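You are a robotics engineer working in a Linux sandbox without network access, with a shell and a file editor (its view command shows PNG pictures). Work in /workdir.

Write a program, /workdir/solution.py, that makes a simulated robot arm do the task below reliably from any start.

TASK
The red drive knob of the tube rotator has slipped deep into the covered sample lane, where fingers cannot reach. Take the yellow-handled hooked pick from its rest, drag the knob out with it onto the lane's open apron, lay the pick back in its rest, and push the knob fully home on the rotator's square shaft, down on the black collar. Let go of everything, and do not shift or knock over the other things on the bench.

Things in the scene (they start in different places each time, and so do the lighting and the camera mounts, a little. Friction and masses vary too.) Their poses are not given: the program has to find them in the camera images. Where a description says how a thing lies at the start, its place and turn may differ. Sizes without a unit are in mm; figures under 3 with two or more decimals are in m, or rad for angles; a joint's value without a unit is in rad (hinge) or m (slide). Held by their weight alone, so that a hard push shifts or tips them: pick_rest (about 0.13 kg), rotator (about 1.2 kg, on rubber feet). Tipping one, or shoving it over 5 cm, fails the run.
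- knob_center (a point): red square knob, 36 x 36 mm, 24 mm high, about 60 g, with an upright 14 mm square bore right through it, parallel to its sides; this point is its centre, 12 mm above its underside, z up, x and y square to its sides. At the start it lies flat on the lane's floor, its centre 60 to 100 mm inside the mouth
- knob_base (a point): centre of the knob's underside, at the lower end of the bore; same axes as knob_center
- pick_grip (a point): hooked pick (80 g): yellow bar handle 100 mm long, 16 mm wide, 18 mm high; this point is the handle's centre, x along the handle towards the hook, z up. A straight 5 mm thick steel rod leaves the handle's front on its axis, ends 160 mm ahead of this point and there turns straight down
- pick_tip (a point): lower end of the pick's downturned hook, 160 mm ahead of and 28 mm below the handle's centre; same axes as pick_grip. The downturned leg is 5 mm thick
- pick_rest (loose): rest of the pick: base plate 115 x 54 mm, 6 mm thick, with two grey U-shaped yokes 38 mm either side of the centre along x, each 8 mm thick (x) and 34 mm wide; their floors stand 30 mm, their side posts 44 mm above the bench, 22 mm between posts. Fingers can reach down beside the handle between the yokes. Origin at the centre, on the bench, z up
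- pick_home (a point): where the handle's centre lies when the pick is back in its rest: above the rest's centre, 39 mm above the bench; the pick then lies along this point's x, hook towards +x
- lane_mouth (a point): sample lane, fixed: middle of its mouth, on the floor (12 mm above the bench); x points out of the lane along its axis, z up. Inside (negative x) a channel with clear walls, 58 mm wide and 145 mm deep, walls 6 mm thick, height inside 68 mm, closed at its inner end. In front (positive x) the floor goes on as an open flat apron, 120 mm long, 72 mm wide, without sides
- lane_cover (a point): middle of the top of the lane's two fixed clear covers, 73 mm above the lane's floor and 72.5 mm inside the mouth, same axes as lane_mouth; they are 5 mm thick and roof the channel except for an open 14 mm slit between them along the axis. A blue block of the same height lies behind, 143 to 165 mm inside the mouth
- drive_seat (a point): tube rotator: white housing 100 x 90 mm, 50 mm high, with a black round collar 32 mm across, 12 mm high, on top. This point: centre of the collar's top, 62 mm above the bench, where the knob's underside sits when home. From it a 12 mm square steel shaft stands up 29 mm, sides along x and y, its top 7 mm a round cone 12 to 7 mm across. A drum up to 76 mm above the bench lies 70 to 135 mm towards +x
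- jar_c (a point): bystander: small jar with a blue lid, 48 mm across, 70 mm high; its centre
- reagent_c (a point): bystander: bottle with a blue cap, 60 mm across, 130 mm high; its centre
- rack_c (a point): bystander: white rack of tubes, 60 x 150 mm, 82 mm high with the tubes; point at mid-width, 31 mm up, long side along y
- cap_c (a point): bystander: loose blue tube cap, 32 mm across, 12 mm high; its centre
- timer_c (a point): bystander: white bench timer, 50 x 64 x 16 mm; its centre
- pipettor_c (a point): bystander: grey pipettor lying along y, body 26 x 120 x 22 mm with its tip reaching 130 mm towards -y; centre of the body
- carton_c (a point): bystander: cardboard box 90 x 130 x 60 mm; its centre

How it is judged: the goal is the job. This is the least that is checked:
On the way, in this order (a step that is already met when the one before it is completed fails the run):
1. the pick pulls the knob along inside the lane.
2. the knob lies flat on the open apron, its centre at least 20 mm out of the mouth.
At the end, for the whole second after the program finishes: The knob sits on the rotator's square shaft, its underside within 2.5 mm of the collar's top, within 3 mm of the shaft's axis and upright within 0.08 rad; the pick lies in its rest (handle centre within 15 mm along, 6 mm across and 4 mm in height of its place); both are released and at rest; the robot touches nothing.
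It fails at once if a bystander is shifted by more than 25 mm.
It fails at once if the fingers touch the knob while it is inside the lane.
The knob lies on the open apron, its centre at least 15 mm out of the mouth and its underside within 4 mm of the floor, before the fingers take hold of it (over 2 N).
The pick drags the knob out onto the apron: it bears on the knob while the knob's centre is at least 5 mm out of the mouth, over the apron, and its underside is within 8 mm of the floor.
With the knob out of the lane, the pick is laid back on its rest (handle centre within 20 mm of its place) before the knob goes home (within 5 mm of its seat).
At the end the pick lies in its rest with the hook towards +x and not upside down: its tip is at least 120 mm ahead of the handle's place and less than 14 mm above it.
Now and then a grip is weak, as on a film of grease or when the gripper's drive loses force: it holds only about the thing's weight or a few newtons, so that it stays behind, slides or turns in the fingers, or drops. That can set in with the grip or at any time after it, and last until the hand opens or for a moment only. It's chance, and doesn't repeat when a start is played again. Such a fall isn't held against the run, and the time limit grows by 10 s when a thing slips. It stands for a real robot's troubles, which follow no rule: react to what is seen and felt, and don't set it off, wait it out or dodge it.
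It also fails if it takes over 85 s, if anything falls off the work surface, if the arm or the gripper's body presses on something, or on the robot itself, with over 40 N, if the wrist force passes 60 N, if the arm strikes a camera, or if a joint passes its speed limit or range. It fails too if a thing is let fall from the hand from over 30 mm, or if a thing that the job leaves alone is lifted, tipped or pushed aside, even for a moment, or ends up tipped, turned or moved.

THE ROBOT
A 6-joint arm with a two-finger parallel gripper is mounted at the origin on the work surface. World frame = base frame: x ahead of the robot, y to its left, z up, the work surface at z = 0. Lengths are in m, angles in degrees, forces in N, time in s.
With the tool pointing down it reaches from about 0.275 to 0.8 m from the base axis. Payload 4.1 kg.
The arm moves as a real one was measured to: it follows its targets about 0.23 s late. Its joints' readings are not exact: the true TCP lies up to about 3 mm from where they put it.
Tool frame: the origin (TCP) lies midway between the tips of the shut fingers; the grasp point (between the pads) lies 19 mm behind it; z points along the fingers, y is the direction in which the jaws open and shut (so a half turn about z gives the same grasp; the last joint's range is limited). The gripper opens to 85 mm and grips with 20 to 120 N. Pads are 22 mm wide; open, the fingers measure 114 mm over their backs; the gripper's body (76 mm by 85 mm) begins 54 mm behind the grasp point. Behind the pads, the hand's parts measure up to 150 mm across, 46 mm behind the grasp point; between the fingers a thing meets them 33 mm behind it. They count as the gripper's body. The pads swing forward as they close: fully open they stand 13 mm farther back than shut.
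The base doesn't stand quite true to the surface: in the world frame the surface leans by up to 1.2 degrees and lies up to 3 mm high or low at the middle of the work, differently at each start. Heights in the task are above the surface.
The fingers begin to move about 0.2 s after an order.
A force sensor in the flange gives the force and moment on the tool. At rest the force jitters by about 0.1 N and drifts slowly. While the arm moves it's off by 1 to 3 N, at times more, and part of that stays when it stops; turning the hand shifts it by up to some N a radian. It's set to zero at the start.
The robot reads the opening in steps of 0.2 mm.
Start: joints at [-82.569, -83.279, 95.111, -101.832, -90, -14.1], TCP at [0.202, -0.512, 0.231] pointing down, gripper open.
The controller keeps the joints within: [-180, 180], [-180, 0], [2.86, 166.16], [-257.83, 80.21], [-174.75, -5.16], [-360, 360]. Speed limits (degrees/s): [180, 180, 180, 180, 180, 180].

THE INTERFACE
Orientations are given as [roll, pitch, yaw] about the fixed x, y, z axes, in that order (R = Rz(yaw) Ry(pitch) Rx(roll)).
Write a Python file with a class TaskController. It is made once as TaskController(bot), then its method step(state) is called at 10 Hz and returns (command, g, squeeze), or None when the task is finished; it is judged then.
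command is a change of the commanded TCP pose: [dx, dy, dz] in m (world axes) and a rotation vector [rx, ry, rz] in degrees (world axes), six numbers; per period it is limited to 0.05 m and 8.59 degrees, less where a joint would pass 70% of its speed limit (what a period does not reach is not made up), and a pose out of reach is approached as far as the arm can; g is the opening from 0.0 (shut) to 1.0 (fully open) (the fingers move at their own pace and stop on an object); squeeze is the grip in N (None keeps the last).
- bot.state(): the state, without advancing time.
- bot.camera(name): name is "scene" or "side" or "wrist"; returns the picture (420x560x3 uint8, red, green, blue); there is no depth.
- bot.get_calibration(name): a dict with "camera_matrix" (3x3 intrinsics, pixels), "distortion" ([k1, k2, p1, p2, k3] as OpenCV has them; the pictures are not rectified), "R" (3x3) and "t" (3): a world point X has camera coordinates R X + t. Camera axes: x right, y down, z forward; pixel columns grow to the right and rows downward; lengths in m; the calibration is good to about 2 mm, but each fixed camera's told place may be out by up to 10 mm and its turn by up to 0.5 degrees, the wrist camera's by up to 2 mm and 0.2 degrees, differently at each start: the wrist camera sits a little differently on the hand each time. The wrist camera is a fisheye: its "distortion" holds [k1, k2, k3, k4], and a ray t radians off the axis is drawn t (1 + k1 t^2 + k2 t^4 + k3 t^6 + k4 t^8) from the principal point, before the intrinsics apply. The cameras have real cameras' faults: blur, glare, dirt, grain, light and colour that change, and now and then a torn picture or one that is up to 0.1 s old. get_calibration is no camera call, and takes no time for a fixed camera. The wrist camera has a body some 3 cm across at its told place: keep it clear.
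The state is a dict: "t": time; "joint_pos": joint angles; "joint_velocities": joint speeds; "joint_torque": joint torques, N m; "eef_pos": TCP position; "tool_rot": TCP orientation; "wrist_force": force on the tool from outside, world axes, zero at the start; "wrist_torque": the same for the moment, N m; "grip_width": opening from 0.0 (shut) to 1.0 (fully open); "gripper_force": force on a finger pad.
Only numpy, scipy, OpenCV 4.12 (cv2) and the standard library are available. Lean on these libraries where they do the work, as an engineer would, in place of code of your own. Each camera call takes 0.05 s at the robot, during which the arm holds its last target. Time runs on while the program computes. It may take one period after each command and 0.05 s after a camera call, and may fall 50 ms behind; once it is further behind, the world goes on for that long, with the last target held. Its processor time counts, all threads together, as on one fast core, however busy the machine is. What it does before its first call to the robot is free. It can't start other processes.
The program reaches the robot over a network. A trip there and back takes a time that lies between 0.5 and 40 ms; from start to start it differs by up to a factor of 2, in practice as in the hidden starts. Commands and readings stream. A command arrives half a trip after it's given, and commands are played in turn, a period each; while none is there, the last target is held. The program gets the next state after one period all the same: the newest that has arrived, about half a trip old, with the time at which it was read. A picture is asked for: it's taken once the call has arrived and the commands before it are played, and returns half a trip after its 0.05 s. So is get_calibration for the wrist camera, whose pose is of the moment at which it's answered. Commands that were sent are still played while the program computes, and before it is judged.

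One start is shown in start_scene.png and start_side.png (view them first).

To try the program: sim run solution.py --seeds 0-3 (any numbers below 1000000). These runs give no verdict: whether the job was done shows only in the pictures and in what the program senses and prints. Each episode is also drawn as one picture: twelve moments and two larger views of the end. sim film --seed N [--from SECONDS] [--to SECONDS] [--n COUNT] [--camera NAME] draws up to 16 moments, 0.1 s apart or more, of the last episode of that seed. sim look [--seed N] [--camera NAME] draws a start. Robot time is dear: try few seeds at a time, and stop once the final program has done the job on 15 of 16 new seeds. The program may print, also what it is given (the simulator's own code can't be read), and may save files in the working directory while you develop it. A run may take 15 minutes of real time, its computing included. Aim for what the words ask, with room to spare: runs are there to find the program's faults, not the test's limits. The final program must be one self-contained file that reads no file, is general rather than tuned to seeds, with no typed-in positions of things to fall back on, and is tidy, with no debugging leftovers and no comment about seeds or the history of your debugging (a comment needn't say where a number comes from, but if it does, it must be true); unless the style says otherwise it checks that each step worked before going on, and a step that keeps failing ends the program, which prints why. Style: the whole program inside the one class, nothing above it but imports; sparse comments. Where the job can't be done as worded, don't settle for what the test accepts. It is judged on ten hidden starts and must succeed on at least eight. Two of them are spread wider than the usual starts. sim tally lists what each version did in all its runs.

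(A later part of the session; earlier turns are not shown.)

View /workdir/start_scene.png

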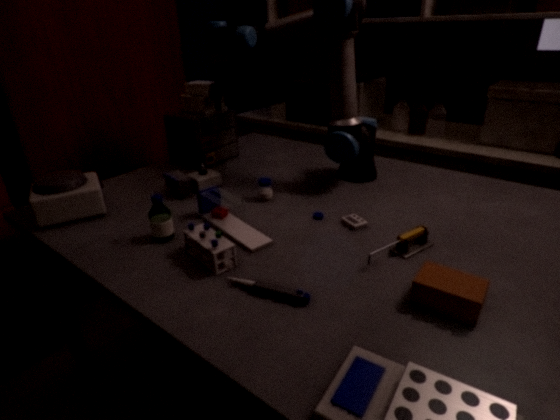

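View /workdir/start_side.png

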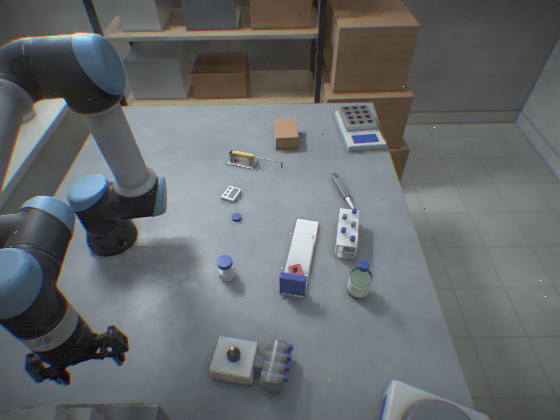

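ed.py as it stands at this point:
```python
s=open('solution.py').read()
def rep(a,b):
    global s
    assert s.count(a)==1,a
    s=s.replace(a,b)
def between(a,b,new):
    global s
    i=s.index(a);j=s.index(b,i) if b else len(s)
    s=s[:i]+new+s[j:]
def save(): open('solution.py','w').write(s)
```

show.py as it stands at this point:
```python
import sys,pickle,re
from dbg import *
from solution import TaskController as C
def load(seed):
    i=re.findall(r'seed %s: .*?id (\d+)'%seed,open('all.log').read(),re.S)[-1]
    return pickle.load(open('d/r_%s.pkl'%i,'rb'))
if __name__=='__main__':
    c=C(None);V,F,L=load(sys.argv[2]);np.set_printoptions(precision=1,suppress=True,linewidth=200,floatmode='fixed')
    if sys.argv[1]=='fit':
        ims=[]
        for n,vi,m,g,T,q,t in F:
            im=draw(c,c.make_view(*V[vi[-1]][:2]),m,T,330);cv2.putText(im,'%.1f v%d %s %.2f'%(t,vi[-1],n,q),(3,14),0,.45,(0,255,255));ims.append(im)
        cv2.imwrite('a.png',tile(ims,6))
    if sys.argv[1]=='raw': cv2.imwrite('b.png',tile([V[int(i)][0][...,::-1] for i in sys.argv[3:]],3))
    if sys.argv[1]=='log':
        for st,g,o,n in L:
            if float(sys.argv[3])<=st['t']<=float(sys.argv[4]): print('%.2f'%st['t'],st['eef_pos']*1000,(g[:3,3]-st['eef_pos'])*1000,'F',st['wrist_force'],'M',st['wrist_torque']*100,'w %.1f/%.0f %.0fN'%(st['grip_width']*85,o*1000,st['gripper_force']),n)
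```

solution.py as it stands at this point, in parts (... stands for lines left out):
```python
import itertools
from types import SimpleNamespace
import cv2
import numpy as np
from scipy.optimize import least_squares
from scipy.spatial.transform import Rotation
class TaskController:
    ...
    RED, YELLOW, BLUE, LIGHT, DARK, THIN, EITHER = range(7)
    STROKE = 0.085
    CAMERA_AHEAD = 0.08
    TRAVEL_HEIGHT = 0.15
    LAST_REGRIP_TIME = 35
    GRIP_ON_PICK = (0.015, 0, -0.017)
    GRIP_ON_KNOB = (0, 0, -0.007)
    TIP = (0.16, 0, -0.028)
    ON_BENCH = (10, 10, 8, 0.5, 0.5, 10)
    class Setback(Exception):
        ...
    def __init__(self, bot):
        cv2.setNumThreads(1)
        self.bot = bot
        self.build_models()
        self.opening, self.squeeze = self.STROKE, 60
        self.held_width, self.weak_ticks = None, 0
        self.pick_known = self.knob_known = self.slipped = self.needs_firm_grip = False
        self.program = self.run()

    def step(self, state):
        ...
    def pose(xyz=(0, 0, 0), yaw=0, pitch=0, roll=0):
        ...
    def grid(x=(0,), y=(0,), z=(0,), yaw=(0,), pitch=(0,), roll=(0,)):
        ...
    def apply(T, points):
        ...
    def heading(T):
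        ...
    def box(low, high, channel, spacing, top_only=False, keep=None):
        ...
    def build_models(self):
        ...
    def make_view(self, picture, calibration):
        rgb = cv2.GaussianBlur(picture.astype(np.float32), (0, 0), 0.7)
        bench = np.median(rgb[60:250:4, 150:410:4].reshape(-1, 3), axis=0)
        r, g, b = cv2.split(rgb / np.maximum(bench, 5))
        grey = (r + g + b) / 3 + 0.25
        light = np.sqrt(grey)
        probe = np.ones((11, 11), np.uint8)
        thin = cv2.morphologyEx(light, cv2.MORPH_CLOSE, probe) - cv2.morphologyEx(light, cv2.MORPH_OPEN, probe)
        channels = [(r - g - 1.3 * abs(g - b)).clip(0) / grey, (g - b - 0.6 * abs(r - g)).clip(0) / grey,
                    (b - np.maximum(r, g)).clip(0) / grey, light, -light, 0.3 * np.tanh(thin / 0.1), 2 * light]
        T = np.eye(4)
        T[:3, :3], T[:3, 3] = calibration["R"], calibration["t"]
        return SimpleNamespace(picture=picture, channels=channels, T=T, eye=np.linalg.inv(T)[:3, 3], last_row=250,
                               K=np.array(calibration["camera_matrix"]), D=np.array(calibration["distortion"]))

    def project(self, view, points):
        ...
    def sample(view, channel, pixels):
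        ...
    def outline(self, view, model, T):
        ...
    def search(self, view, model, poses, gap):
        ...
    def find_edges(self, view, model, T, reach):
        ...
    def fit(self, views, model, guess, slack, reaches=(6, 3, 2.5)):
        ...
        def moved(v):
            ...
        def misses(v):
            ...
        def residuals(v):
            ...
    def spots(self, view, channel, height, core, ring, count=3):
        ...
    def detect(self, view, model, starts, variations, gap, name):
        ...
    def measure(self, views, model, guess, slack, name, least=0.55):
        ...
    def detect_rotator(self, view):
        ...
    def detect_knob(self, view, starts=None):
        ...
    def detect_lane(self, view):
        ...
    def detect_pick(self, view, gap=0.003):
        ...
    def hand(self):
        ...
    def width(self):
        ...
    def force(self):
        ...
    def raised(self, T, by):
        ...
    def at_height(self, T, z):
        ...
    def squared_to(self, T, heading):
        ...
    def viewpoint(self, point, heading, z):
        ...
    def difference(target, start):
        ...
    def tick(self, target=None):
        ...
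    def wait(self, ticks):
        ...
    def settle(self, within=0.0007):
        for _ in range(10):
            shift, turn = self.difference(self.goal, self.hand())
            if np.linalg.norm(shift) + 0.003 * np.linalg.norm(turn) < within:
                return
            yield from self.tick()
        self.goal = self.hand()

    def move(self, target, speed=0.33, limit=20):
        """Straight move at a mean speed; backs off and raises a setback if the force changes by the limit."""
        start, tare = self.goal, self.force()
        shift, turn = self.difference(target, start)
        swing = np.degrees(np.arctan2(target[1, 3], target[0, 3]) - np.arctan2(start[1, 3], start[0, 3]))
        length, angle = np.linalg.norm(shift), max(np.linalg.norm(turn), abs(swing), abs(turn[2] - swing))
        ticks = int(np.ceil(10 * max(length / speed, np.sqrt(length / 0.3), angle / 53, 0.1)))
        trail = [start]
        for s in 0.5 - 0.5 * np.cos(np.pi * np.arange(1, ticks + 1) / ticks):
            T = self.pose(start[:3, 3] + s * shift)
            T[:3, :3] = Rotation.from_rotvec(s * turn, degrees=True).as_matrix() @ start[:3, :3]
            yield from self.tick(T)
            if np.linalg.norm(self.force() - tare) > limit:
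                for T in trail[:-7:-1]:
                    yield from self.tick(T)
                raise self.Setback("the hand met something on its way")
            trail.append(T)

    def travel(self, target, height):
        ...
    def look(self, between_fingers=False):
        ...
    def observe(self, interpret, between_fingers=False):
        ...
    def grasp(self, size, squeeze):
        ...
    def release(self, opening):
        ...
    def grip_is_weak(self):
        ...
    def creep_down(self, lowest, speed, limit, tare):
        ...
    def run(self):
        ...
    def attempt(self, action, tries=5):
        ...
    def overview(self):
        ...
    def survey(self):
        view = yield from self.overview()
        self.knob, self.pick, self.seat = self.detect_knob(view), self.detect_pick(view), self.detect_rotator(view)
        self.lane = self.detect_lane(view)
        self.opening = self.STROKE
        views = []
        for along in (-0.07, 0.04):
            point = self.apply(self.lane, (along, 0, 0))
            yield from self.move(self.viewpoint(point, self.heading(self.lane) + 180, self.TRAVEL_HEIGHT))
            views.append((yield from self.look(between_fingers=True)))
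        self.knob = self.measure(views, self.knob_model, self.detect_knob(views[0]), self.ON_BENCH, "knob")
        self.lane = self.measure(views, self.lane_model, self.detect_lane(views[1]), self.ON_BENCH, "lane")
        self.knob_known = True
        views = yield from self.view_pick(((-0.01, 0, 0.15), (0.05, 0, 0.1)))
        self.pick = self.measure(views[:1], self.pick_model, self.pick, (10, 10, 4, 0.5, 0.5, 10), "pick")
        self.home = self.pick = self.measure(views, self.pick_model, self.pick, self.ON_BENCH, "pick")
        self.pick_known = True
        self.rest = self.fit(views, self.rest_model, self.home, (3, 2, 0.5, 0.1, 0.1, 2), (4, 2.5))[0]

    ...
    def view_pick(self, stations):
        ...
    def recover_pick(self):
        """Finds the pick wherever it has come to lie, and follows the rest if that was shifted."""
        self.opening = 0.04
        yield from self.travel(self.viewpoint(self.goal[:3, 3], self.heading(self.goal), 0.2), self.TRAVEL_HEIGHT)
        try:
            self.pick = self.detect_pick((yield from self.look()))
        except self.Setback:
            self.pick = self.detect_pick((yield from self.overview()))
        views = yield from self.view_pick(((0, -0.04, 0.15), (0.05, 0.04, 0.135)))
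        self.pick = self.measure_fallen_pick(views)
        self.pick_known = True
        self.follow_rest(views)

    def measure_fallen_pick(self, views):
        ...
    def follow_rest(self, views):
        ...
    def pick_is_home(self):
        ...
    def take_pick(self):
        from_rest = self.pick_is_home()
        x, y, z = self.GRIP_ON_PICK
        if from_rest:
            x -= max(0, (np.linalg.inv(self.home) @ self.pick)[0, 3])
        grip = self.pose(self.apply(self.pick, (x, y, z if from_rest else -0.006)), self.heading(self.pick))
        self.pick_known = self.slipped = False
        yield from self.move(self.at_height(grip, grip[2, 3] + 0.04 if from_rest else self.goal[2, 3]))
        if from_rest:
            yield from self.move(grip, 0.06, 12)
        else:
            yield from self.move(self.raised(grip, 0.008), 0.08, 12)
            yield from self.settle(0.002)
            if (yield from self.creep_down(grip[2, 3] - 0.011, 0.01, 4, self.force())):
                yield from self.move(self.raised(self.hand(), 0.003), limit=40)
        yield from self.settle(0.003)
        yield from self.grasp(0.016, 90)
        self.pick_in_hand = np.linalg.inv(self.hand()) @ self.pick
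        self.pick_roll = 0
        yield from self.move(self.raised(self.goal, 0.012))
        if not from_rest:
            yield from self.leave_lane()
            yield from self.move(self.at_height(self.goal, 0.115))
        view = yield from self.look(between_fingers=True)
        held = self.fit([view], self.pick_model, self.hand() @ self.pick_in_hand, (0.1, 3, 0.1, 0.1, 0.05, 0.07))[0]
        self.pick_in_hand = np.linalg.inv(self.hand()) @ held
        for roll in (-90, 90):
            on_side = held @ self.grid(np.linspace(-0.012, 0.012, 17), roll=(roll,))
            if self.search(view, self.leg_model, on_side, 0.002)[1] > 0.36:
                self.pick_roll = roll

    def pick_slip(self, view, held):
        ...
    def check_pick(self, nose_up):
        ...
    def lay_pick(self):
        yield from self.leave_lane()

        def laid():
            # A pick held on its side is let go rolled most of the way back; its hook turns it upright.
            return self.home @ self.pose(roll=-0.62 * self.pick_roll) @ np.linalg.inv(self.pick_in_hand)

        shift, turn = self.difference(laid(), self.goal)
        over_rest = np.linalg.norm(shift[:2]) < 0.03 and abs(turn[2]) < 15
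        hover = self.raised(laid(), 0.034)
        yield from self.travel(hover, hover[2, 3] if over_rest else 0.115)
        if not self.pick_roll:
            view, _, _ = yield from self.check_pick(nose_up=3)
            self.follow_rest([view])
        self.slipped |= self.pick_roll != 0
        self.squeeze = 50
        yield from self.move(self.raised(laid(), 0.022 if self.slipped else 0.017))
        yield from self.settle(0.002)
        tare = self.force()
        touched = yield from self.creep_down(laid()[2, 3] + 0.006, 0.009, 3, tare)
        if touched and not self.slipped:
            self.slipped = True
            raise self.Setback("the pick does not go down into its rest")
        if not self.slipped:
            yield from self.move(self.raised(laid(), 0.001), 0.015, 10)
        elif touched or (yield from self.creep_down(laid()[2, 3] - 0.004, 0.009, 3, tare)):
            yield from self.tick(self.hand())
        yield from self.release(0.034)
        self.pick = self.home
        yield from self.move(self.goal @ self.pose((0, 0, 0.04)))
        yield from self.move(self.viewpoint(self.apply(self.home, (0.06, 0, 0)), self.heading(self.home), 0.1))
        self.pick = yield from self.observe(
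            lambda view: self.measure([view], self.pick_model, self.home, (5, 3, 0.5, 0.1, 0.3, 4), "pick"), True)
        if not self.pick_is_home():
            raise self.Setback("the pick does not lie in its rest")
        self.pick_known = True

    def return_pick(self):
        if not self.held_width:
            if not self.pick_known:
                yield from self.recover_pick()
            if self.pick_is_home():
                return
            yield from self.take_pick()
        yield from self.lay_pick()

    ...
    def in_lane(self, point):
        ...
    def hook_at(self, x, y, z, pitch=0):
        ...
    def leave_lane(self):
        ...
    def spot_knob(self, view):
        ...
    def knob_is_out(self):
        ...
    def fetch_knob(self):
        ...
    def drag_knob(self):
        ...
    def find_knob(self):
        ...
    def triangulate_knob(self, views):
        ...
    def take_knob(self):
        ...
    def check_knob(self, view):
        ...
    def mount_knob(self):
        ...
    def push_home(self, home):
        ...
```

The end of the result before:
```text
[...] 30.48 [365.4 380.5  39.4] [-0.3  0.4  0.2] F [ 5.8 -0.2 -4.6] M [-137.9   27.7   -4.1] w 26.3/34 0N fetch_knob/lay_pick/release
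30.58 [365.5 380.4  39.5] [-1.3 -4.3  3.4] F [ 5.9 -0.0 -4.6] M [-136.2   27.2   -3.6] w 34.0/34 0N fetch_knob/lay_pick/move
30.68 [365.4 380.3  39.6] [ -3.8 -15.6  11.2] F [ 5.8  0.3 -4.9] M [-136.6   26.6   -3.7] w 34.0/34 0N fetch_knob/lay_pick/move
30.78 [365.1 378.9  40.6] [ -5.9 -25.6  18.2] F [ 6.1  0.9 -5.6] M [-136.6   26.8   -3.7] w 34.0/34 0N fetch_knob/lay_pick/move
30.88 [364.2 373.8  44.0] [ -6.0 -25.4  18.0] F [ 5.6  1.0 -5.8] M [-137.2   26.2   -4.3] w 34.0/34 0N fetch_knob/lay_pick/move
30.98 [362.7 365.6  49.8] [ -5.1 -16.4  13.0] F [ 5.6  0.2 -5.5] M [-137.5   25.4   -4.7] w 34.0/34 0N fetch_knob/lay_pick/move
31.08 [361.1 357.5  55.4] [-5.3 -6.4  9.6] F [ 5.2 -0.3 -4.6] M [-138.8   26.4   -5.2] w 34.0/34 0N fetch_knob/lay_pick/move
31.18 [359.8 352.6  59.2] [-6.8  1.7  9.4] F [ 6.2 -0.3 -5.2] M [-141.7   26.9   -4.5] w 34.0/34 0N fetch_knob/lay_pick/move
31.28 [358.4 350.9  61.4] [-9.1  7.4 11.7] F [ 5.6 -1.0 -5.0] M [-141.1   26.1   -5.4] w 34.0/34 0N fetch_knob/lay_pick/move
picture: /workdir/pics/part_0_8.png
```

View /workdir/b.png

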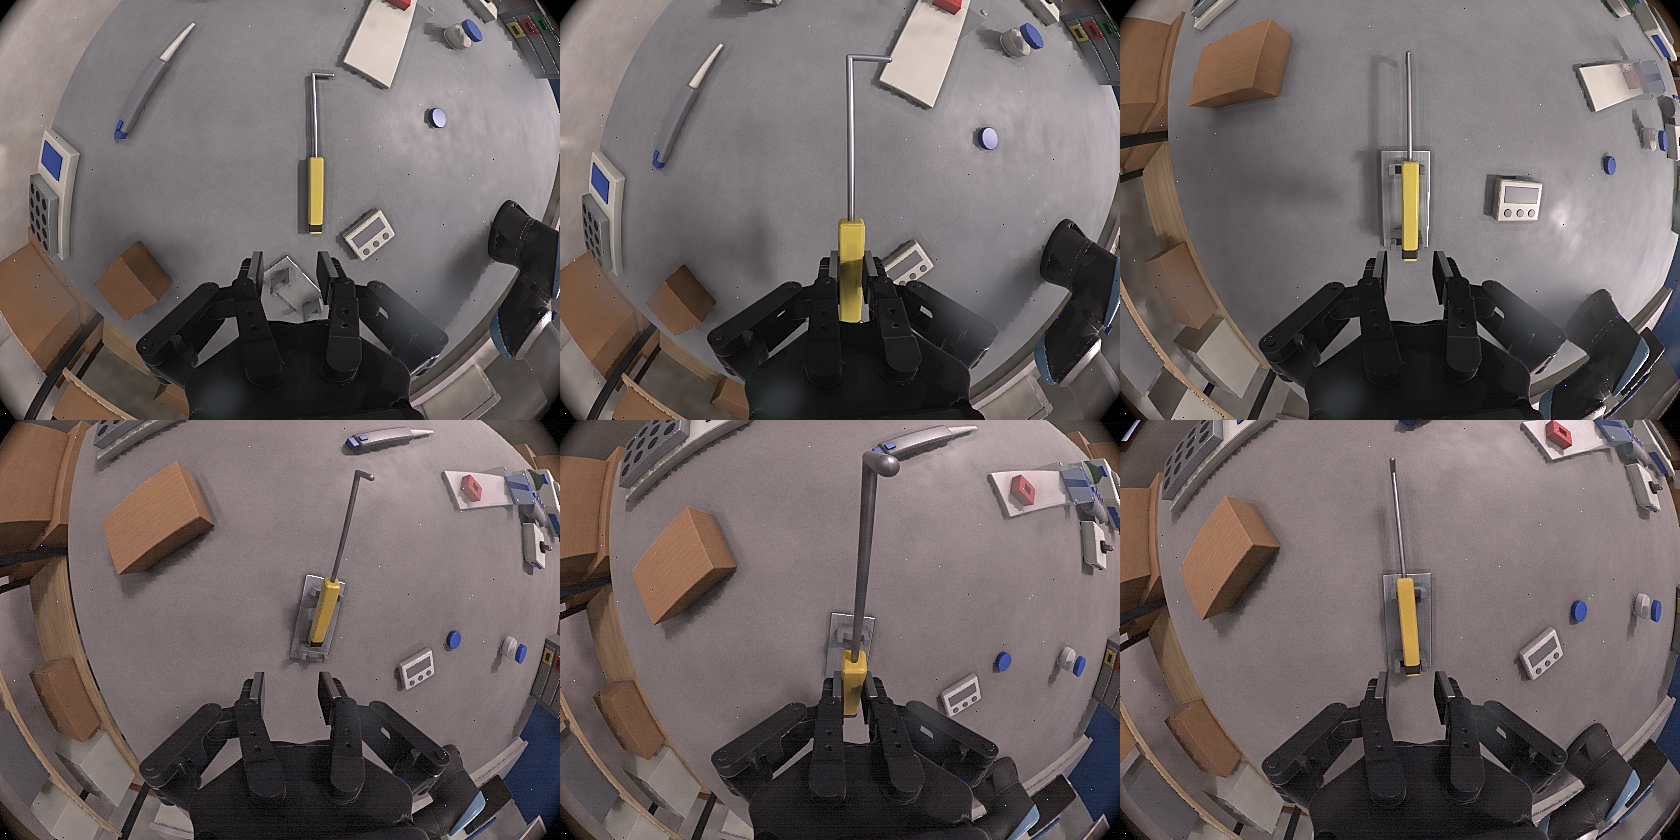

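```bash
cd /workdir; cat > t7.py <<'E'
from show import *
import glob
c=C(None)
for f in sorted(glob.glob('d/r_*')):
    V,F,L=pickle.load(open(f,'rb'))
    print([float(c.pick_slip(c.make_view(*V[vi[0]][:2]),T)[1]) for n,vi,m,g,T,q,t in F if n=='pick' and len(vi)==1 and abs(V[vi[0]][2]['eef_pos'][2]-.1)<.003],end=' ')
E
python3 t7.py; python3 - <<'E'
from ed import *
rep("speed=0.33","speed=0.31")
rep("grip[2, 3] - 0.011, 0.01, 4","grip[2, 3] - 0.011, 0.007, 3")
rep("        self.program =","        self.has_fallen = self.upside_down = False\n        self.program =")
rep("        self.pick_roll = 0\n","        self.pick_roll = 90 if self.upside_down else 0\n")
rep("np.linspace(-0.012, 0.012, 17)","np.linspace(-0.021, 0.021, 29)")
rep("if self.search(view, self.leg_model, on_side, 0.002)[1] > 0.36","if self.has_fallen and self.search(view, self.leg_model, on_side, 0.002)[1] > 0.34")
rep("        self.pick_known = True\n        self.follow_rest","        self.pick_known = self.has_fallen = True\n        self.follow_rest")
rep('''its rest")
        self.pick_known = True
''','''its rest")
        self.pick_known = True
        # A hook that points up makes the rod look as if it rose steeply.
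        self.upside_down = self.has_fallen and self.pick_slip(view, self.pick)[1] < -7
        if self.upside_down:
            raise self.Setback("the pick lies upside down")
''')
rep('''        self.pick = yield from self.observe(
            lambda view: self.measure([view], self.pick_model, self.home, (5, 3, 0.5, 0.1, 0.3, 4), "pick"), True)
''','''        yield from self.observe(self.confirm_pick_home, between_fingers=True)

    def confirm_pick_home(self, view):
        self.pick = self.measure([view], self.pick_model, self.home, (5, 3, 0.5, 0.1, 0.3, 4), "pick")
''')
rep("            if self.pick_is_home():\n","            if self.pick_is_home() and not self.upside_down:\n")
rep("        self.pick = self.home\n","")
rep("SimpleNamespace(picture=picture, channels","SimpleNamespace(channels")
save()
w=open('wrap.txt').read().replace("v.i=len","v.picture=p; v.i=len");open('wrap.txt','w').write(w)
t=open('show.py').read().replace("from solution import TaskController as C","import solution\nclass C(solution.TaskController):\n    def make_view(s,p,c):\n        v=super().make_view(p,c);v.picture=p;return v");open('show.py','w').write(t)
E
echo; sed -n '1,45p;195,$p' solution.py
```

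```text
[] [] [-1.0] [0.0] [-0.5, -0.5] [0.5, 0.5, 0.5] [0.0] [0.5] [-3.0, -1.0] [0.0] [-0.5] [0.0] [] [-1.5] [-1.5, -1.0] [0.5, 0.5] [] [5.0, 4.0, 3.5] [0.0, 0.5] [-1.0, -1.0] [0.0, -0.5, 0.0] [-1.0, -1.0] [0.0, 0.0] [-13.0] 
import itertools
from types import SimpleNamespace

import cv2
import numpy as np
from scipy.optimize import least_squares
from scipy.spatial.transform import Rotation


class TaskController:
    """Hooks the knob out of the lane, lays the pick back and seats the knob on the rotator.

    Poses are 4x4 matrices. The hand frame is the tool frame turned over: x towards the wrist camera, z up.
    """

    RED, YELLOW, BLUE, LIGHT, DARK, THIN, EITHER = range(7)
    STROKE = 0.085
    CAMERA_AHEAD = 0.08
    TRAVEL_HEIGHT = 0.15
    LAST_REGRIP_TIME = 35
    GRIP_ON_PICK = (0.015, 0, -0.017)
    GRIP_ON_KNOB = (0, 0, -0.007)
    TIP = (0.16, 0, -0.028)
    ON_BENCH = (10, 10, 8, 0.5, 0.5, 10)

    class Setback(Exception):
        """A step did not work and may be tried again."""

    def __init__(self, bot):
        cv2.setNumThreads(1)
        self.bot = bot
        self.build_models()
        self.opening, self.squeeze = self.STROKE, 60
        self.held_width, self.weak_ticks = None, 0
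        self.pick_known = self.knob_known = self.slipped = self.needs_firm_grip = False
        self.has_fallen = self.upside_down = False
        self.program = self.run()

    def step(self, state):
        self.state = state
        try:
            return next(self.program, None)
        except self.Setback as reason:
            print(f"Giving up: {reason}")
            return None
            return guess @ T

        def misses(v):
            T = moved(v)
            return np.concatenate([((self.project(view, self.apply(T, points)) - found) * normal).sum(1)
                                   for view, (points, found, normal, _) in zip(views, edges) if len(points)])

        def residuals(v):
            e = misses(v)
            return np.r_[np.sign(e) * np.sqrt(np.log1p((e / 0.7) ** 2)) * 0.6, v]

        v = np.zeros(6)
        for reach in reaches:
            edges = [self.find_edges(view, model, moved(v), reach) for view in views]
            if sum(len(e[0]) for e in edges) < 12:
                return guess, 0.0
            v = least_squares(residuals, v, method="lm", ftol=1e-3, x_scale=1.0).x
        return moved(v), (abs(misses(v)) < 1.3).sum() / sum(e[3] for e in edges)

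    def spots(self, view, channel, height, core, ring, count=3):
        """Places on the bench where a disc of the channel stands out most from a ring around it."""
        cell = 0.003
        x, y = np.meshgrid(np.arange(0.15, 0.9, cell), np.arange(-0.66, 0.66, cell))
        places = np.stack([x, y, np.full_like(x, height)], -1)
        plan = self.sample(view, channel, self.project(view, places))
        radius = np.hypot(*np.mgrid[-14:15, -14:15]) * cell
        disc = (radius <= core).astype(np.float32)
        band = (abs(radius - ring) <= cell).astype(np.float32)
        around = np.nan_to_num(plan, nan=0.0)
        around = (cv2.dilate(around, band.astype(np.uint8)) if channel == self.DARK
                  else cv2.filter2D(around, -1, band / band.sum()))
        score = cv2.filter2D(np.nan_to_num(plan, nan=np.nanmin(plan)), -1, disc / disc.sum()) - around
        found = []
        for _ in range(count):
            column, row = cv2.minMaxLoc(score)[3]
            cv2.circle(score, (column, row), 20, -9, -1)
            labels = cv2.connectedComponents((plan > (plan[row, column] + around[row, column]) / 2).astype(np.uint8))[1]
            if channel == self.YELLOW:
                blob = places[labels == labels[row, column]][:, :2].astype(np.float32)
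                dx, dy, cx, cy = cv2.fitLine(blob, cv2.DIST_L2, 0, 0.01, 0.01).ravel()
                found.append(self.pose((cx, cy, height), np.degrees(np.arctan2(dy, dx))))
            else:
                found.append(self.pose(places[row, column]))
        return found

    def detect(self, view, model, starts, variations, gap, name):
        T, contrast = max((self.search(view, model, start @ variations, gap) for start in starts), key=lambda r: r[1])
        if contrast < 0.2:
            raise self.Setback(f"the {name} is not to be seen")
        return T

    def measure(self, views, model, guess, slack, name, least=0.55):
        T, share = self.fit(views, model, guess, slack)
        if share < least:
            raise self.Setback(f"the {name} does not match the pictures")
        return T

    def detect_rotator(self, view):
        near = np.linspace(-0.006, 0.006, 3)
        starts = [spot @ self.pose(yaw=yaw) for spot in self.spots(view, self.DARK, 0.056, 0.015, 0.034)
                  for yaw in (-45, 0, 45, 90)]
        return self.detect(view, self.rotator_model[::3], starts,
                           self.grid(near, near, (0, 0.008), yaw=range(-20, 21, 5)), 0.005, "rotator")

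    def detect_knob(self, view, starts=None):
        near = np.linspace(-0.009, 0.009, 7)
        starts = starts or self.spots(view, self.RED, 0.026, 0.018, 0.038)
        return self.detect(view, self.knob_model[::2], starts, self.grid(near, near, yaw=range(-45, 45, 9)), 0.003, "knob")

    def detect_lane(self, view):
        starts = [self.pose(self.knob[:3, 3] - (0, 0, 0.012), yaw) for yaw in range(0, 360, 30)]
        variations = self.grid(np.linspace(0.05, 0.113, 10), np.linspace(-0.01, 0.01, 5), yaw=range(-15, 15, 3))
        return self.detect(view, self.lane_model[::3], starts, variations, 0.005, "lane")

    def detect_pick(self, view, gap=0.003):
        starts = [spot @ self.pose(yaw=yaw) for spot in self.spots(view, self.YELLOW, 0.039, 0.009, 0.027, 4)
                  for yaw in (0, 180)]
        variations = self.grid(np.linspace(-0.015, 0.009, 7), (-0.002, 0, 0.002), yaw=np.arange(-6, 7, 1.5))
        return self.detect(view, self.whole_pick_model[::2], starts, variations, gap, "pick")

    # ---- motion ----

    def hand(self):
        roll, pitch, yaw = self.state["tool_rot"]
        return self.pose(self.state["eef_pos"], yaw, pitch, roll) @ self.pose(roll=180)

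    def width(self):
        return self.state["grip_width"] * self.STROKE

    def force(self):
        return np.array(self.state["wrist_force"])

    def raised(self, T, by):
        return self.pose((0, 0, by)) @ T

    def at_height(self, T, z):
        return self.raised(T, z - T[2, 3])

    def squared_to(self, T, heading):
        """T turned by quarter turns to face as nearly as it can along the heading."""
        return T @ self.pose(yaw=90 * round((heading - self.heading(T)) / 90))

    def viewpoint(self, point, heading, z):
        """The hand pose at height z that brings the camera over the point, as far as the arm reaches."""
        T = self.pose((*point[:2], z), heading) @ self.pose((-self.CAMERA_AHEAD, 0, 0))
        radius = np.hypot(*T[:2, 3])
        T[:2, 3] *= np.clip(radius, 0.3, 0.76) / radius
        return T

    @staticmethod
    def difference(target, start):
        return target[:3, 3] - start[:3, 3], Rotation.from_matrix(target[:3, :3] @ start[:3, :3].T).as_rotvec(degrees=True)

    def tick(self, target=None):
        target = self.goal if target is None else target
        command = np.concatenate(self.difference(target, self.goal))
        self.goal = target
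        yield command, self.opening / self.STROKE, self.squeeze
        if self.held_width and self.width() < self.held_width - 0.006:
            self.opening, self.held_width = self.held_width + 0.022, None
            raise self.Setback("the load slipped out of the fingers")
        self.weak_ticks = self.weak_ticks + 1 if self.held_width and self.grip_is_weak() else 0
        self.slipped |= self.weak_ticks > 0
        if self.needs_firm_grip and self.weak_ticks > 3:
            raise self.Setback("the grip has gone weak")

    def wait(self, ticks):
        for _ in range(ticks):
            yield from self.tick()

    def settle(self, within=0.0007):
        for _ in range(10):
            shift, turn = self.difference(self.goal, self.hand())
            if np.linalg.norm(shift) + 0.003 * np.linalg.norm(turn) < within:
                return
            yield from self.tick()
        self.goal = self.hand()

    def move(self, target, speed=0.31, limit=20):
        """Straight move at a mean speed; backs off and raises a setback if the force changes by the limit."""
        start, tare = self.goal, self.force()
        shift, turn = self.difference(target, start)
        swing = np.degrees(np.arctan2(target[1, 3], target[0, 3]) - np.arctan2(start[1, 3], start[0, 3]))
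        length, angle = np.linalg.norm(shift), max(np.linalg.norm(turn), abs(swing), abs(turn[2] - swing))
        ticks = int(np.ceil(10 * max(length / speed, np.sqrt(length / 0.3), angle / 53, 0.1)))
        trail = [start]
        for s in 0.5 - 0.5 * np.cos(np.pi * np.arange(1, ticks + 1) / ticks):
            T = self.pose(start[:3, 3] + s * shift)
            T[:3, :3] = Rotation.from_rotvec(s * turn, degrees=True).as_matrix() @ start[:3, :3]
            yield from self.tick(T)
            if np.linalg.norm(self.force() - tare) > limit:
                for T in trail[:-7:-1]:
                    yield from self.tick(T)
                raise self.Setback("the hand met something on its way")
            trail.append(T)

    def travel(self, target, height):
        """Go to the target by way of a safe height."""
        if self.goal[2, 3] < height - 0.002:
            yield from self.move(self.at_height(self.goal, height))
        yield from self.move(self.at_height(target, max(height, target[2, 3])))
        if target[2, 3] < height:
            yield from self.move(target)

    def look(self, between_fingers=False):
        yield from self.settle()
        view = self.make_view(self.bot.camera("wrist"), self.bot.get_calibration("wrist"))
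        if between_fingers:
            view.last_row = 315
        return view

    def observe(self, interpret, between_fingers=False):
        """What interpret makes of a fresh view; a picture that it cannot use is taken again."""
        for left in (2, 1, 0):
            view = yield from self.look(between_fingers)
            try:
                return interpret(view)
            except self.Setback:
                if not left:
                    raise
            yield from self.tick()

    def grasp(self, size, squeeze):
        self.opening, self.squeeze = 0.0, squeeze
        yield from self.wait(4)
        for _ in range(15):
            before = self.width()
            yield from self.tick()
            if abs(self.width() - before) < 0.0003:
                break
        if abs(self.width() - size) > 0.004:
            yield from self.release(size + 0.022)
            raise self.Setback("the fingers did not close on the thing")
        self.held_width = self.width()

    def release(self, opening):
        self.opening, self.held_width = opening, None
        for _ in range(15):
            yield from self.tick()
            if self.width() > opening - 0.006:
                break

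    def grip_is_weak(self):
        return self.state["gripper_force"] < 0.4 * self.squeeze

    def creep_down(self, lowest, speed, limit, tare):
        """Descend, giving way sideways, until the upward force reaches the limit; tells whether it did."""
        while self.goal[2, 3] > lowest:
            force = self.force() - tare
            if force[2] > limit:
                return True
            sideways = np.linalg.norm(force[:2]) + 1e-9
            give = force[:2] / sideways * np.clip((sideways - 1.0) * 1.5e-4, 0, 3e-4)
            pace = speed / (1 + max(0, np.linalg.norm(force) - 1.5) / 6)
            yield from self.tick(self.pose((*give, -pace / 10)) @ self.goal)
        return False

    # ---- the job ----

    def run(self):
        self.goal = self.hand()
        self.outlooks = itertools.cycle([(0.52, -0.05), (0.56, -0.18), (0.48, 0.1)])
        yield from self.attempt(self.survey)
        yield from self.attempt(self.fetch_knob)
        yield from self.attempt(self.return_pick)
        yield from self.attempt(self.mount_knob)
        print(f"Done after {self.state['t']:.1f} s")

    def attempt(self, action, tries=5):
        for left in reversed(range(tries)):
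            try:
                return (yield from action())
            except self.Setback as reason:
                self.needs_firm_grip = False
                if not left:
                    raise
                print(f"{self.state['t']:.1f} s: {reason}; trying again")

    def overview(self):
        yield from self.travel(self.viewpoint(next(self.outlooks), 0, 0.3), self.TRAVEL_HEIGHT)
        return (yield from self.look())

    def survey(self):
        view = yield from self.overview()
        self.knob, self.pick, self.seat = self.detect_knob(view), self.detect_pick(view), self.detect_rotator(view)
        self.lane = self.detect_lane(view)
        self.opening = self.STROKE
        views = []
        for along in (-0.07, 0.04):
            point = self.apply(self.lane, (along, 0, 0))
            yield from self.move(self.viewpoint(point, self.heading(self.lane) + 180, self.TRAVEL_HEIGHT))
            views.append((yield from self.look(between_fingers=True)))
        self.knob = self.measure(views, self.knob_model, self.detect_knob(views[0]), self.ON_BENCH, "knob")
        self.lane = self.measure(views, self.lane_model, self.detect_lane(views[1]), self.ON_BENCH, "lane")
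        self.knob_known = True
        views = yield from self.view_pick(((-0.01, 0, 0.15), (0.05, 0, 0.1)))
        self.pick = self.measure(views[:1], self.pick_model, self.pick, (10, 10, 4, 0.5, 0.5, 10), "pick")
        self.home = self.pick = self.measure(views, self.pick_model, self.pick, self.ON_BENCH, "pick")
        self.pick_known = True
        self.rest = self.fit(views, self.rest_model, self.home, (3, 2, 0.5, 0.1, 0.1, 2), (4, 2.5))[0]

    # ---- the pick ----

    def view_pick(self, stations):
        self.opening = 0.04
        views = []
        for along, aside, z in stations:
            yield from self.move(self.viewpoint(self.apply(self.pick, (along, aside, 0)), self.heading(self.pick), z))
            views.append((yield from self.look()))
            if len(views) == 1:
                self.pick = self.detect_pick(views[0], 0.002)
        return views

    def recover_pick(self):
        """Finds the pick wherever it has come to lie, and follows the rest if that was shifted."""
        self.opening = 0.04
        yield from self.travel(self.viewpoint(self.goal[:3, 3], self.heading(self.goal), 0.2), self.TRAVEL_HEIGHT)
        try:
            self.pick = self.detect_pick((yield from self.look()))
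        except self.Setback:
            self.pick = self.detect_pick((yield from self.overview()))
        views = yield from self.view_pick(((0, -0.04, 0.15), (0.05, 0.04, 0.135)))
        self.pick = self.measure_fallen_pick(views)
< truncated lines 330-367 >
...    else:
            yield from self.move(self.raised(grip, 0.008), 0.08, 12)
            yield from self.settle(0.002)
            if (yield from self.creep_down(grip[2, 3] - 0.011, 0.007, 3, self.force())):
                yield from self.move(self.raised(self.hand(), 0.003), limit=40)
        yield from self.settle(0.003)
        yield from self.grasp(0.016, 90)
        self.pick_in_hand = np.linalg.inv(self.hand()) @ self.pick
        self.pick_roll = 90 if self.upside_down else 0
        yield from self.move(self.raised(self.goal, 0.012))
        if not from_rest:
            yield from self.leave_lane()
            yield from self.move(self.at_height(self.goal, 0.115))
        view = yield from self.look(between_fingers=True)
        held = self.fit([view], self.pick_model, self.hand() @ self.pick_in_hand, (0.1, 3, 0.1, 0.1, 0.05, 0.07))[0]
        self.pick_in_hand = np.linalg.inv(self.hand()) @ held
        for roll in (-90, 90):
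            on_side = held @ self.grid(np.linspace(-0.021, 0.021, 29), roll=(roll,))
            if self.has_fallen and self.search(view, self.leg_model, on_side, 0.002)[1] > 0.34:
                self.pick_roll = roll

    def pick_slip(self, view, held):
        """How far the held pick has slid along its axis and pitched, from the ends of its handle and rod."""
        along = np.arange(0.025, 0.085, 0.0005)
        strips = np.array([[(x, y, -0.008) for x in along] for y in (-0.005, 0.005)])
        yellow = np.nan_to_num(self.sample(view, self.YELLOW, self.project(view, self.apply(held, strips)))).max(0)
        slide = along[np.cumsum(np.sign(yellow - 0.25 * np.median(yellow[:25]))).argmax()] - 0.05

        pitches = np.arange(-16, 45, 0.5)
        pivot = np.array([self.GRIP_ON_PICK[0], 0, 0])
        poses = held @ self.pose(pivot) @ self.grid(y=(-0.0015, 0, 0.0015), pitch=pitches) @ self.pose(-pivot)
        along = np.r_[np.linspace(0.08, 0.14, 13), np.linspace(0.151, 0.162, 9), np.linspace(0.163, 0.174, 9)]
        strips = np.array([(x + slide, y, 0) for x in along for y in (-0.0055, -0.001, 0.001, 0.0055)])
        points = strips @ poses[:, :3, :3].transpose(0, 2, 1) + poses[:, None, :3, 3]
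        thin = np.nan_to_num(self.sample(view, self.THIN, self.project(view, points))).reshape(len(poses), -1, 4)
        ridge = (thin[..., 1:3].mean(2) - thin[..., ::3].mean(2)).clip(0)
        score = 0.3 * ridge[:, :13].mean(1) + ridge[:, 13:22].mean(1) - 1.3 * ridge[:, 22:].mean(1)
        return slide, pitches[score.argmax() // 3]

    def check_pick(self, nose_up):
        """Follows a slip that was felt or shows in two pictures running; returns the view, slide and pitch."""
        for _ in range(2):
            view = yield from self.look(between_fingers=True)
            slide, pitch = self.pick_slip(view, self.hand() @ self.pick_in_hand)
            if abs(slide) < 0.0045 and -nose_up <= pitch <= (0 if self.slipped else 2):
                return view, 0, 0
        pivot = np.array([self.GRIP_ON_PICK[0], 0, 0])
        self.pick_in_hand = self.pick_in_hand @ self.pose(pivot, pitch=pitch) @ self.pose((slide, 0, 0) - pivot)
        self.slipped = True
        return view, slide, pitch

    def lay_pick(self):
        yield from self.leave_lane()

        def laid():
            # A pick held on its side is let go rolled most of the way back; its hook turns it upright.
            return self.home @ self.pose(roll=-0.62 * self.pick_roll) @ np.linalg.inv(self.pick_in_hand)

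        shift, turn = self.difference(laid(), self.goal)
        over_rest = np.linalg.norm(shift[:2]) < 0.03 and abs(turn[2]) < 15
        hover = self.raised(laid(), 0.034)
        yield from self.travel(hover, hover[2, 3] if over_rest else 0.115)
        if not self.pick_roll:
            view, _, _ = yield from self.check_pick(nose_up=3)
            self.follow_rest([view])
        self.slipped |= self.pick_roll != 0
        self.squeeze = 50
        yield from self.move(self.raised(laid(), 0.022 if self.slipped else 0.017))
        yield from self.settle(0.002)
        tare = self.force()
        touched = yield from self.creep_down(laid()[2, 3] + 0.006, 0.009, 3, tare)
        if touched and not self.slipped:
            self.slipped = True
            raise self.Setback("the pick does not go down into its rest")
        if not self.slipped:
            yield from self.move(self.raised(laid(), 0.001), 0.015, 10)
        elif touched or (yield from self.creep_down(laid()[2, 3] - 0.004, 0.009, 3, tare)):
            yield from self.tick(self.hand())
        yield from self.release(0.034)
        yield from self.move(self.goal @ self.pose((0, 0, 0.04)))
        yield from self.move(self.viewpoint(self.apply(self.home, (0.06, 0, 0)), self.heading(self.home), 0.1))
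        yield from self.observe(self.confirm_pick_home, between_fingers=True)

    def confirm_pick_home(self, view):
        self.pick = self.measure([view], self.pick_model, self.home, (5, 3, 0.5, 0.1, 0.3, 4), "pick")
        if not self.pick_is_home():
            raise self.Setback("the pick does not lie in its rest")
        self.pick_known = True
        # A hook that points up makes the rod look as if it rose steeply.
        self.upside_down = self.has_fallen and self.pick_slip(view, self.pick)[1] < -7
        if self.upside_down:
            raise self.Setback("the pick lies upside down")

    def return_pick(self):
        if not self.held_width:
            if not self.pick_known:
                yield from self.recover_pick()
            if self.pick_is_home() and not self.upside_down:
                return
            yield from self.take_pick()
        yield from self.lay_pick()

    # ---- the lane ----

    def in_lane(self, point):
        return self.apply(np.linalg.inv(self.lane), point)

    def hook_at(self, x, y, z, pitch=0):
        """The hand pose that puts the hook's tip at a point of the lane, the pick pointing inwards."""
        return self.lane @ self.pose((x, y, z), 180, pitch) @ np.linalg.inv(self.pick_in_hand @ self.pose(self.TIP))

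    def leave_lane(self):
        x, y, z = self.in_lane(self.apply(self.goal @ self.pick_in_hand, self.TIP))
        if -0.145 < x < 0.015 and abs(y) < 0.03 and z < 0.045:
            yield from self.move(self.hook_at(x - 0.002, y, 0.031), 0.03, 15)
            yield from self.settle(0.002)
            yield from self.move(self.hook_at(0.03, y, 0.031), 0.1, 15)
            yield from self.settle(0.01)

    def spot_knob(self, view):
        starts = [self.lane @ self.pose((x, 0, 0.012)) for x in np.arange(-0.12, 0.12, 0.02)]
        self.knob = self.detect_knob(view, starts)
        self.knob = self.measure([view], self.knob_model, self.knob, (5, 5, 0.3, 0.1, 0.1, 10), "knob")
        self.knob_known = True

    def knob_is_out(self):
        return self.knob_known and self.in_lane(self.knob[:3, 3])[0] > 0.05

    def fetch_knob(self):
        if self.held_width:
            yield from self.lay_pick()
        if not self.knob_known:
            above = self.viewpoint(self.lane[:3, 3], self.heading(self.lane) + 180, self.TRAVEL_HEIGHT)
            yield from self.travel(above, self.TRAVEL_HEIGHT)
            yield from self.observe(self.spot_knob)
        if self.knob_is_out():
            return
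        if not self.pick_known:
            yield from self.recover_pick()
        yield from self.take_pick()
        if self.pick_roll:
            yield from self.lay_pick()
            yield from self.take_pick()
            if self.pick_roll:
                raise self.Setback("the pick still lies on its side")

        self.needs_firm_grip = self.state["t"] < self.LAST_REGRIP_TIME
        x, y, _ = self.in_lane(self.knob[:3, 3])
        yield from self.travel(self.hook_at(max(0.025, x + 0.075), y, 0.034), 0.115)
        _, slide, pitch = yield from self.check_pick(nose_up=7.5)
        if abs(slide) > 0.006 or abs(pitch) > 5:
            raise self.Setback("the pick has slipped in the fingers")
        yield from self.drag_knob()

    def drag_knob(self):
        x, y, _ = before = self.in_lane(self.knob[:3, 3])
        # For a very deep knob the handle's front has to pass under the cover.
        z = 0.031 if x > -0.105 else 0.028
        self.knob_known = False
        yield from self.move(self.hook_at(x, y, z), 0.09, 7)
        yield from self.observe(self.spot_knob)
        x, y, _ = self.in_lane(self.knob[:3, 3])
        if abs(x - before[0]) > 0.007:
            raise self.Setback("the hook pushed the knob instead of passing over it")
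        self.knob_known = False
        yield from self.move(self.hook_at(x, y, z), 0.05, 7)
        # The hook is dipped by pitching the pick, which keeps the hand above whatever stands beyond the apron.
        yield from self.move(self.hook_at(x + 0.001, y, 0.011, 6), 0.008, 6)
        yield from self.settle(0.002)
        yield from self.move(self.hook_at(0.082, 0, 0.011, 11), 0.075, 10)
        self.needs_firm_grip = False
        yield from self.settle(0.002)
        yield from self.move(self.hook_at(0.079, 0, 0.011, 11))
        yield from self.move(self.hook_at(0.076, 0, 0.04, 5), 0.03, 10)
        yield from self.move(self.hook_at(0.05, 0, 0.095, 3))
        yield from self.observe(self.spot_knob)
        if not self.knob_is_out():
            raise self.Setback("the knob did not follow the hook")

    # ---- the knob ----

    def find_knob(self):
        """Measures the knob from straight above, searching the bench for it if it was lost."""
        self.opening = 0.058
        inwards = self.heading(self.lane) + 180
        views, slack = [], (10, 10, 0.5, 0.1, 0.1, 10)
        if not self.knob_known:
            yield from self.travel(self.viewpoint(self.goal[:3, 3], inwards, 0.22), self.TRAVEL_HEIGHT)
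            views.append((yield from self.look()))
            yield from self.move(self.goal @ self.pose((-0.08, 0, 0)))
            views.append((yield from self.look()))
            self.knob, slack = self.detect_knob(views[0], [self.triangulate_knob(views)]), self.ON_BENCH
        self.knob_known = False
        x, y, z = self.in_lane(self.knob[:3, 3])
        if -0.15 < x < 0.03 and abs(y) < 0.035 and z < 0.05:
            raise self.Setback("the knob is back in the lane")
        beside_lane = -0.17 < x < 0.02 and 0.035 < abs(y) < 0.12
        self.knob = self.squared_to(self.knob, inwards + 90 * beside_lane)
        z = max(self.knob[2, 3] + 0.09, self.TRAVEL_HEIGHT if views else 0)
        yield from self.travel(self.viewpoint(self.knob[:3, 3], self.heading(self.knob), z), 0.1)
        views.append((yield from self.look()))
        guess = self.detect_knob(views[-1], [self.knob])
        self.knob = self.measure(views, self.knob_model, guess, slack, "knob", 0.7)

    def triangulate_knob(self, views):
        """The point where the two views' rays to a red spot pass closest."""
        crossings = []
        for spots in itertools.product(*(self.spots(view, self.RED, 0.04, 0.018, 0.038) for view in views)):
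            a, b = (spot[:3, 3] - view.eye for spot, view in zip(spots, views))
            (s, _), miss = np.linalg.lstsq(np.c_[a, -b], views[1].eye - views[0].eye, rcond=None)[:2]
            T = self.pose(views[0].eye + s * a - (0, 0, 0.006))
            if -0.03 < T[2, 3] < 0.13 and miss.sum() < 0.01 ** 2:
                crossings.append(self.at_height(T, max(T[2, 3], 0.01)))
        if not crossings:
            raise self.Setback("the knob is not to be seen")
        return min(crossings, key=lambda T: np.linalg.norm((T[:3, 3] - views[0].eye)[:2]))

    def take_knob(self):
        grip = self.pose(self.apply(self.knob, self.GRIP_ON_KNOB), self.heading(self.knob))
        yield from self.travel(self.raised(grip, 0.03), self.goal[2, 3])
        yield from self.move(grip, 0.05, 12)
        yield from self.settle(0.003)
        yield from self.grasp(0.036, 70)
        self.knob_in_hand = np.linalg.inv(self.hand()) @ self.knob
        yield from self.move(self.at_height(grip, self.TRAVEL_HEIGHT), 0.15)
        if self.weak_ticks > 2 and np.linalg.norm((grip - self.seat)[:2, 3]) > 0.03:
            yield from self.move(self.raised(grip, 0.015), 0.12)
            yield from self.settle(0.002)
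            yield from self.creep_down(grip[2, 3], 0.008, 3, self.force())
            yield from self.release(0.058)
            self.knob_known = True
            raise self.Setback("the grip on the knob is weak")

    def check_knob(self, view):
        hand = self.hand()
        slides = self.grid((-0.002, 0, 0.002), z=np.linspace(-0.018, 0.009, 10))
        T = self.search(view, self.knob_model, hand @ self.knob_in_hand @ slides, 0.002)[0]
        guess = self.at_height(hand @ self.knob_in_hand, T[2, 3])
        T = self.measure([view], self.knob_model, guess, (0.5, 3, 4, 0.1, 1, 2), "knob in the hand")
        self.knob_in_hand = np.linalg.inv(hand) @ T

    def mount_knob(self):
        if not self.held_width:
            yield from self.find_knob()
            yield from self.take_knob()
        heading = self.heading(self.squared_to(self.seat, self.heading(self.goal)))
        yield from self.travel(self.viewpoint(self.seat[:3, 3], heading, self.TRAVEL_HEIGHT), self.TRAVEL_HEIGHT)
        above = yield from self.look()
        self.seat = self.measure([above], self.rotator_model, self.detect_rotator(above), self.ON_BENCH, "rotator")
        yield from self.move(self.pose(self.seat[:3, 3], heading) @ self.pose((-0.025, 0, 0.06)))
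        close = yield from self.look()
        self.seat = self.measure([above, close], self.rotator_model, self.seat, self.ON_BENCH, "rotator")
        close.last_row = 315
        self.check_knob(close)
        seated = self.pose(self.seat[:3, 3] + (0, 0, 0.012), self.heading(self.squared_to(self.seat, heading)))
        yield from self.push_home(seated @ self.pose(-self.knob_in_hand[:3, 3]))

        yield from self.release(0.058)
        yield from self.move(self.raised(self.goal, 0.05))
        self.knob = yield from self.observe(
            lambda view: self.measure([view], self.knob_model, seated, (0.7, 1, 5, 0.1, 0.1, 5), "seated knob"), True)
        if np.linalg.norm(self.knob[:3, 3] - seated[:3, 3]) > 0.004:
            raise self.Setback("the knob is not down on the collar")

    def push_home(self, home):
        yield from self.move(self.raised(home, 0.037))
        yield from self.settle()
        tare = self.force()
        for nudge in ((1, 0), (-2, 0), (1, 1), (0, -2), (0, 1)):
            touched = yield from self.creep_down(home[2, 3] + 0.016, 0.008, 5, tare)
            if not touched:
                break
            yield from self.move(self.hand() @ self.pose((0.0012 * nudge[0], 0.0012 * nudge[1], 0.003)), limit=40)
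            yield from self.wait(3)
        else:
            raise self.Setback("the knob does not go onto the shaft")
        yield from self.creep_down(home[2, 3] - 0.007, 0.009, 10, tare)
        yield from self.tick(self.raised(self.goal, 0.0008))
```

```bash
cd /workdir; python3 - <<'E'
from ed import *
between("    def take_knob","    def check_knob",'''    def knob_grip(self):
        return self.pose(self.apply(self.knob, self.GRIP_ON_KNOB), self.heading(self.knob))

    def take_knob(self):
        grip = self.knob_grip()
        yield from self.travel(self.raised(grip, 0.03), self.goal[2, 3])
        yield from self.move(grip, 0.05, 12)
        yield from self.settle(0.003)
        yield from self.grasp(0.036, 70)
        self.knob_in_hand = np.linalg.inv(self.hand()) @ self.knob
        yield from self.move(self.at_height(grip, self.TRAVEL_HEIGHT), 0.15)
        if self.weak_ticks > 2 and self.state["t"] < self.LAST_KNOB_REGRIP_TIME:
            raise self.Setback("the grip on the knob is weak")

    def put_knob_back(self):
        grip = self.knob_grip()
        yield from self.travel(self.raised(grip, 0.035), self.TRAVEL_HEIGHT)
        yield from self.move(self.raised(grip, 0.014), 0.04, 10)
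        yield from self.settle(0.002)
        if (yield from self.creep_down(grip[2, 3], 0.008, 3, self.force())):
            yield from self.tick(self.hand())
        yield from self.release(0.058)
        self.knob_known = True

''')
between("    def mount_knob","        seated =",'''    def spot_rotator(self, view):
        self.seat = self.measure([view], self.rotator_model, self.detect_rotator(view), self.ON_BENCH, "rotator")
        return view

    def mount_knob(self):
        if self.held_width:
            yield from self.put_knob_back()
        yield from self.find_knob()
        yield from self.take_knob()
        heading = self.heading(self.squared_to(self.seat, self.heading(self.goal)))
        yield from self.move(self.viewpoint(self.seat[:3, 3], heading, self.TRAVEL_HEIGHT))
        above = yield from self.observe(self.spot_rotator)
        yield from self.move(self.pose(self.seat[:3, 3], heading) @ self.pose((-0.025, 0, 0.06)))
        self.seat = yield from self.observe(
            lambda view: self.measure([above, view], self.rotator_model, self.seat, self.ON_BENCH, "rotator"))
        yield from self.observe(self.check_knob, between_fingers=True)
''')
rep('''"seated knob"), True)''','''"seated knob"),
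            between_fingers=True)''')
rep("    LAST_REGRIP_TIME = 35\n","    LAST_PICK_REGRIP_TIME = 35\n    LAST_KNOB_REGRIP_TIME = 61\n")
rep("self.LAST_REGRIP_TIME","self.LAST_PICK_REGRIP_TIME")
rep('''            labels = cv2.connectedComponents((plan > (plan[row, column] + around[row, column]) / 2).astype(np.uint8))[1]
            if channel == self.YELLOW:
''','''            if channel == self.YELLOW:
                mask = plan > (plan[row, column] + around[row, column]) / 2
                labels = cv2.connectedComponents(mask.astype(np.uint8))[1]
''')
rep("    RED, YELLOW,","    # Picture channels. THIN marks narrow streaks; EITHER is brightness, for edges of either polarity.\n    RED, YELLOW,")
rep('''        return target[:3, 3] - start[:3, 3], Rotation.from_matrix(target[:3, :3] @ start[:3, :3].T).as_rotvec(degrees=True)''','''        turn = Rotation.from_matrix(target[:3, :3] @ start[:3, :3].T)
        return target[:3, 3] - start[:3, 3], turn.as_rotvec(degrees=True)''')
rep('''        return self.detect(view, self.knob_model[::2], starts, self.grid(near, near, yaw=range(-45, 45, 9)), 0.003, "knob")''','''        variations = self.grid(near, near, yaw=range(-45, 45, 9))
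        return self.detect(view, self.knob_model[::2], starts, variations, 0.003, "knob")''')
rep('guess, slack, "knob", 0.7)','guess, slack, "flat-lying knob", 0.7)')
save()
E
sim run solution.py --seeds 100-107 | tee f1.log
```

```text
seed 100: ran (55.68 s, 0.19 s of it while the program computed)
  peaks (forces smoothed over 0.04 s; joint_speed as a share of its limit): {'wrist_N': 16.92, 'joint_speed': 0.42}
  printed:
    35.3 s: the grip on the knob is weak; trying again
    Done after 54.3 s
seed 101: ran (46.01 s, 0.2 s of it while the program computed)
  peaks (forces smoothed over 0.04 s; joint_speed as a share of its limit): {'wrist_N': 34.79, 'joint_speed': 0.4}
  printed:
    Done after 44.6 s
seed 102: ran (45.49 s, 0.17 s of it while the program computed)
  peaks (forces smoothed over 0.04 s; joint_speed as a share of its limit): {'wrist_N': 21.07, 'joint_speed': 0.46}
  printed:
    Done after 44.1 s
seed 103: ran (53.83 s, 0.29 s of it while the program computed)
  peaks (forces smoothed over 0.04 s; joint_speed as a share of its limit): {'wrist_N': 25.47, 'joint_speed': 0.45}
  printed:
    11.8 s: the grip has gone weak; trying again
    12.3 s: the load slipped out of the fingers; trying again
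    Done after 52.5 s
seed 104: ran (47.03 s, 0.2 s of it while the program computed)
  peaks (forces smoothed over 0.04 s; joint_speed as a share of its limit): {'wrist_N': 19.59, 'joint_speed': 0.45}
  printed:
    Done after 45.6 s
seed 105: ran (46.02 s, 0.2 s of it while the program computed)
  peaks (forces smoothed over 0.04 s; joint_speed as a share of its limit): {'wrist_N': 20.15, 'joint_speed': 0.43}
  printed:
    Done after 44.6 s
seed 106: ran (48.78 s, 0.2 s of it while the program computed)
  peaks (forces smoothed over 0.04 s; joint_speed as a share of its limit): {'wrist_N': 26.89, 'joint_speed': 0.44}
  printed:
    26.1 s: the hand met something on its way; trying again
    Done after 47.4 s
seed 107: ran (45.08 s, 0.2 s of it while the program computed)
  peaks (forces smoothed over 0.04 s; joint_speed as a share of its limit): {'wrist_N': 25.44, 'joint_speed': 0.45}
  printed:
    Done after 43.7 s
seed 100 drawn, picture: /workdir/pics/film_38_100.png
seed 101 drawn, picture: /workdir/pics/film_38_101.png
seed 102 drawn, picture: /workdir/pics/film_38_102.png
seed 103 drawn, picture: /workdir/pics/film_38_103.png
seed 104 drawn, picture: /workdir/pics/film_38_104.png
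seed 105 drawn, picture: /workdir/pics/film_38_105.png
seed 106 drawn, picture: /workdir/pics/film_38_106.png
seed 107 drawn, picture: /workdir/pics/film_38_107.png
8 run
```

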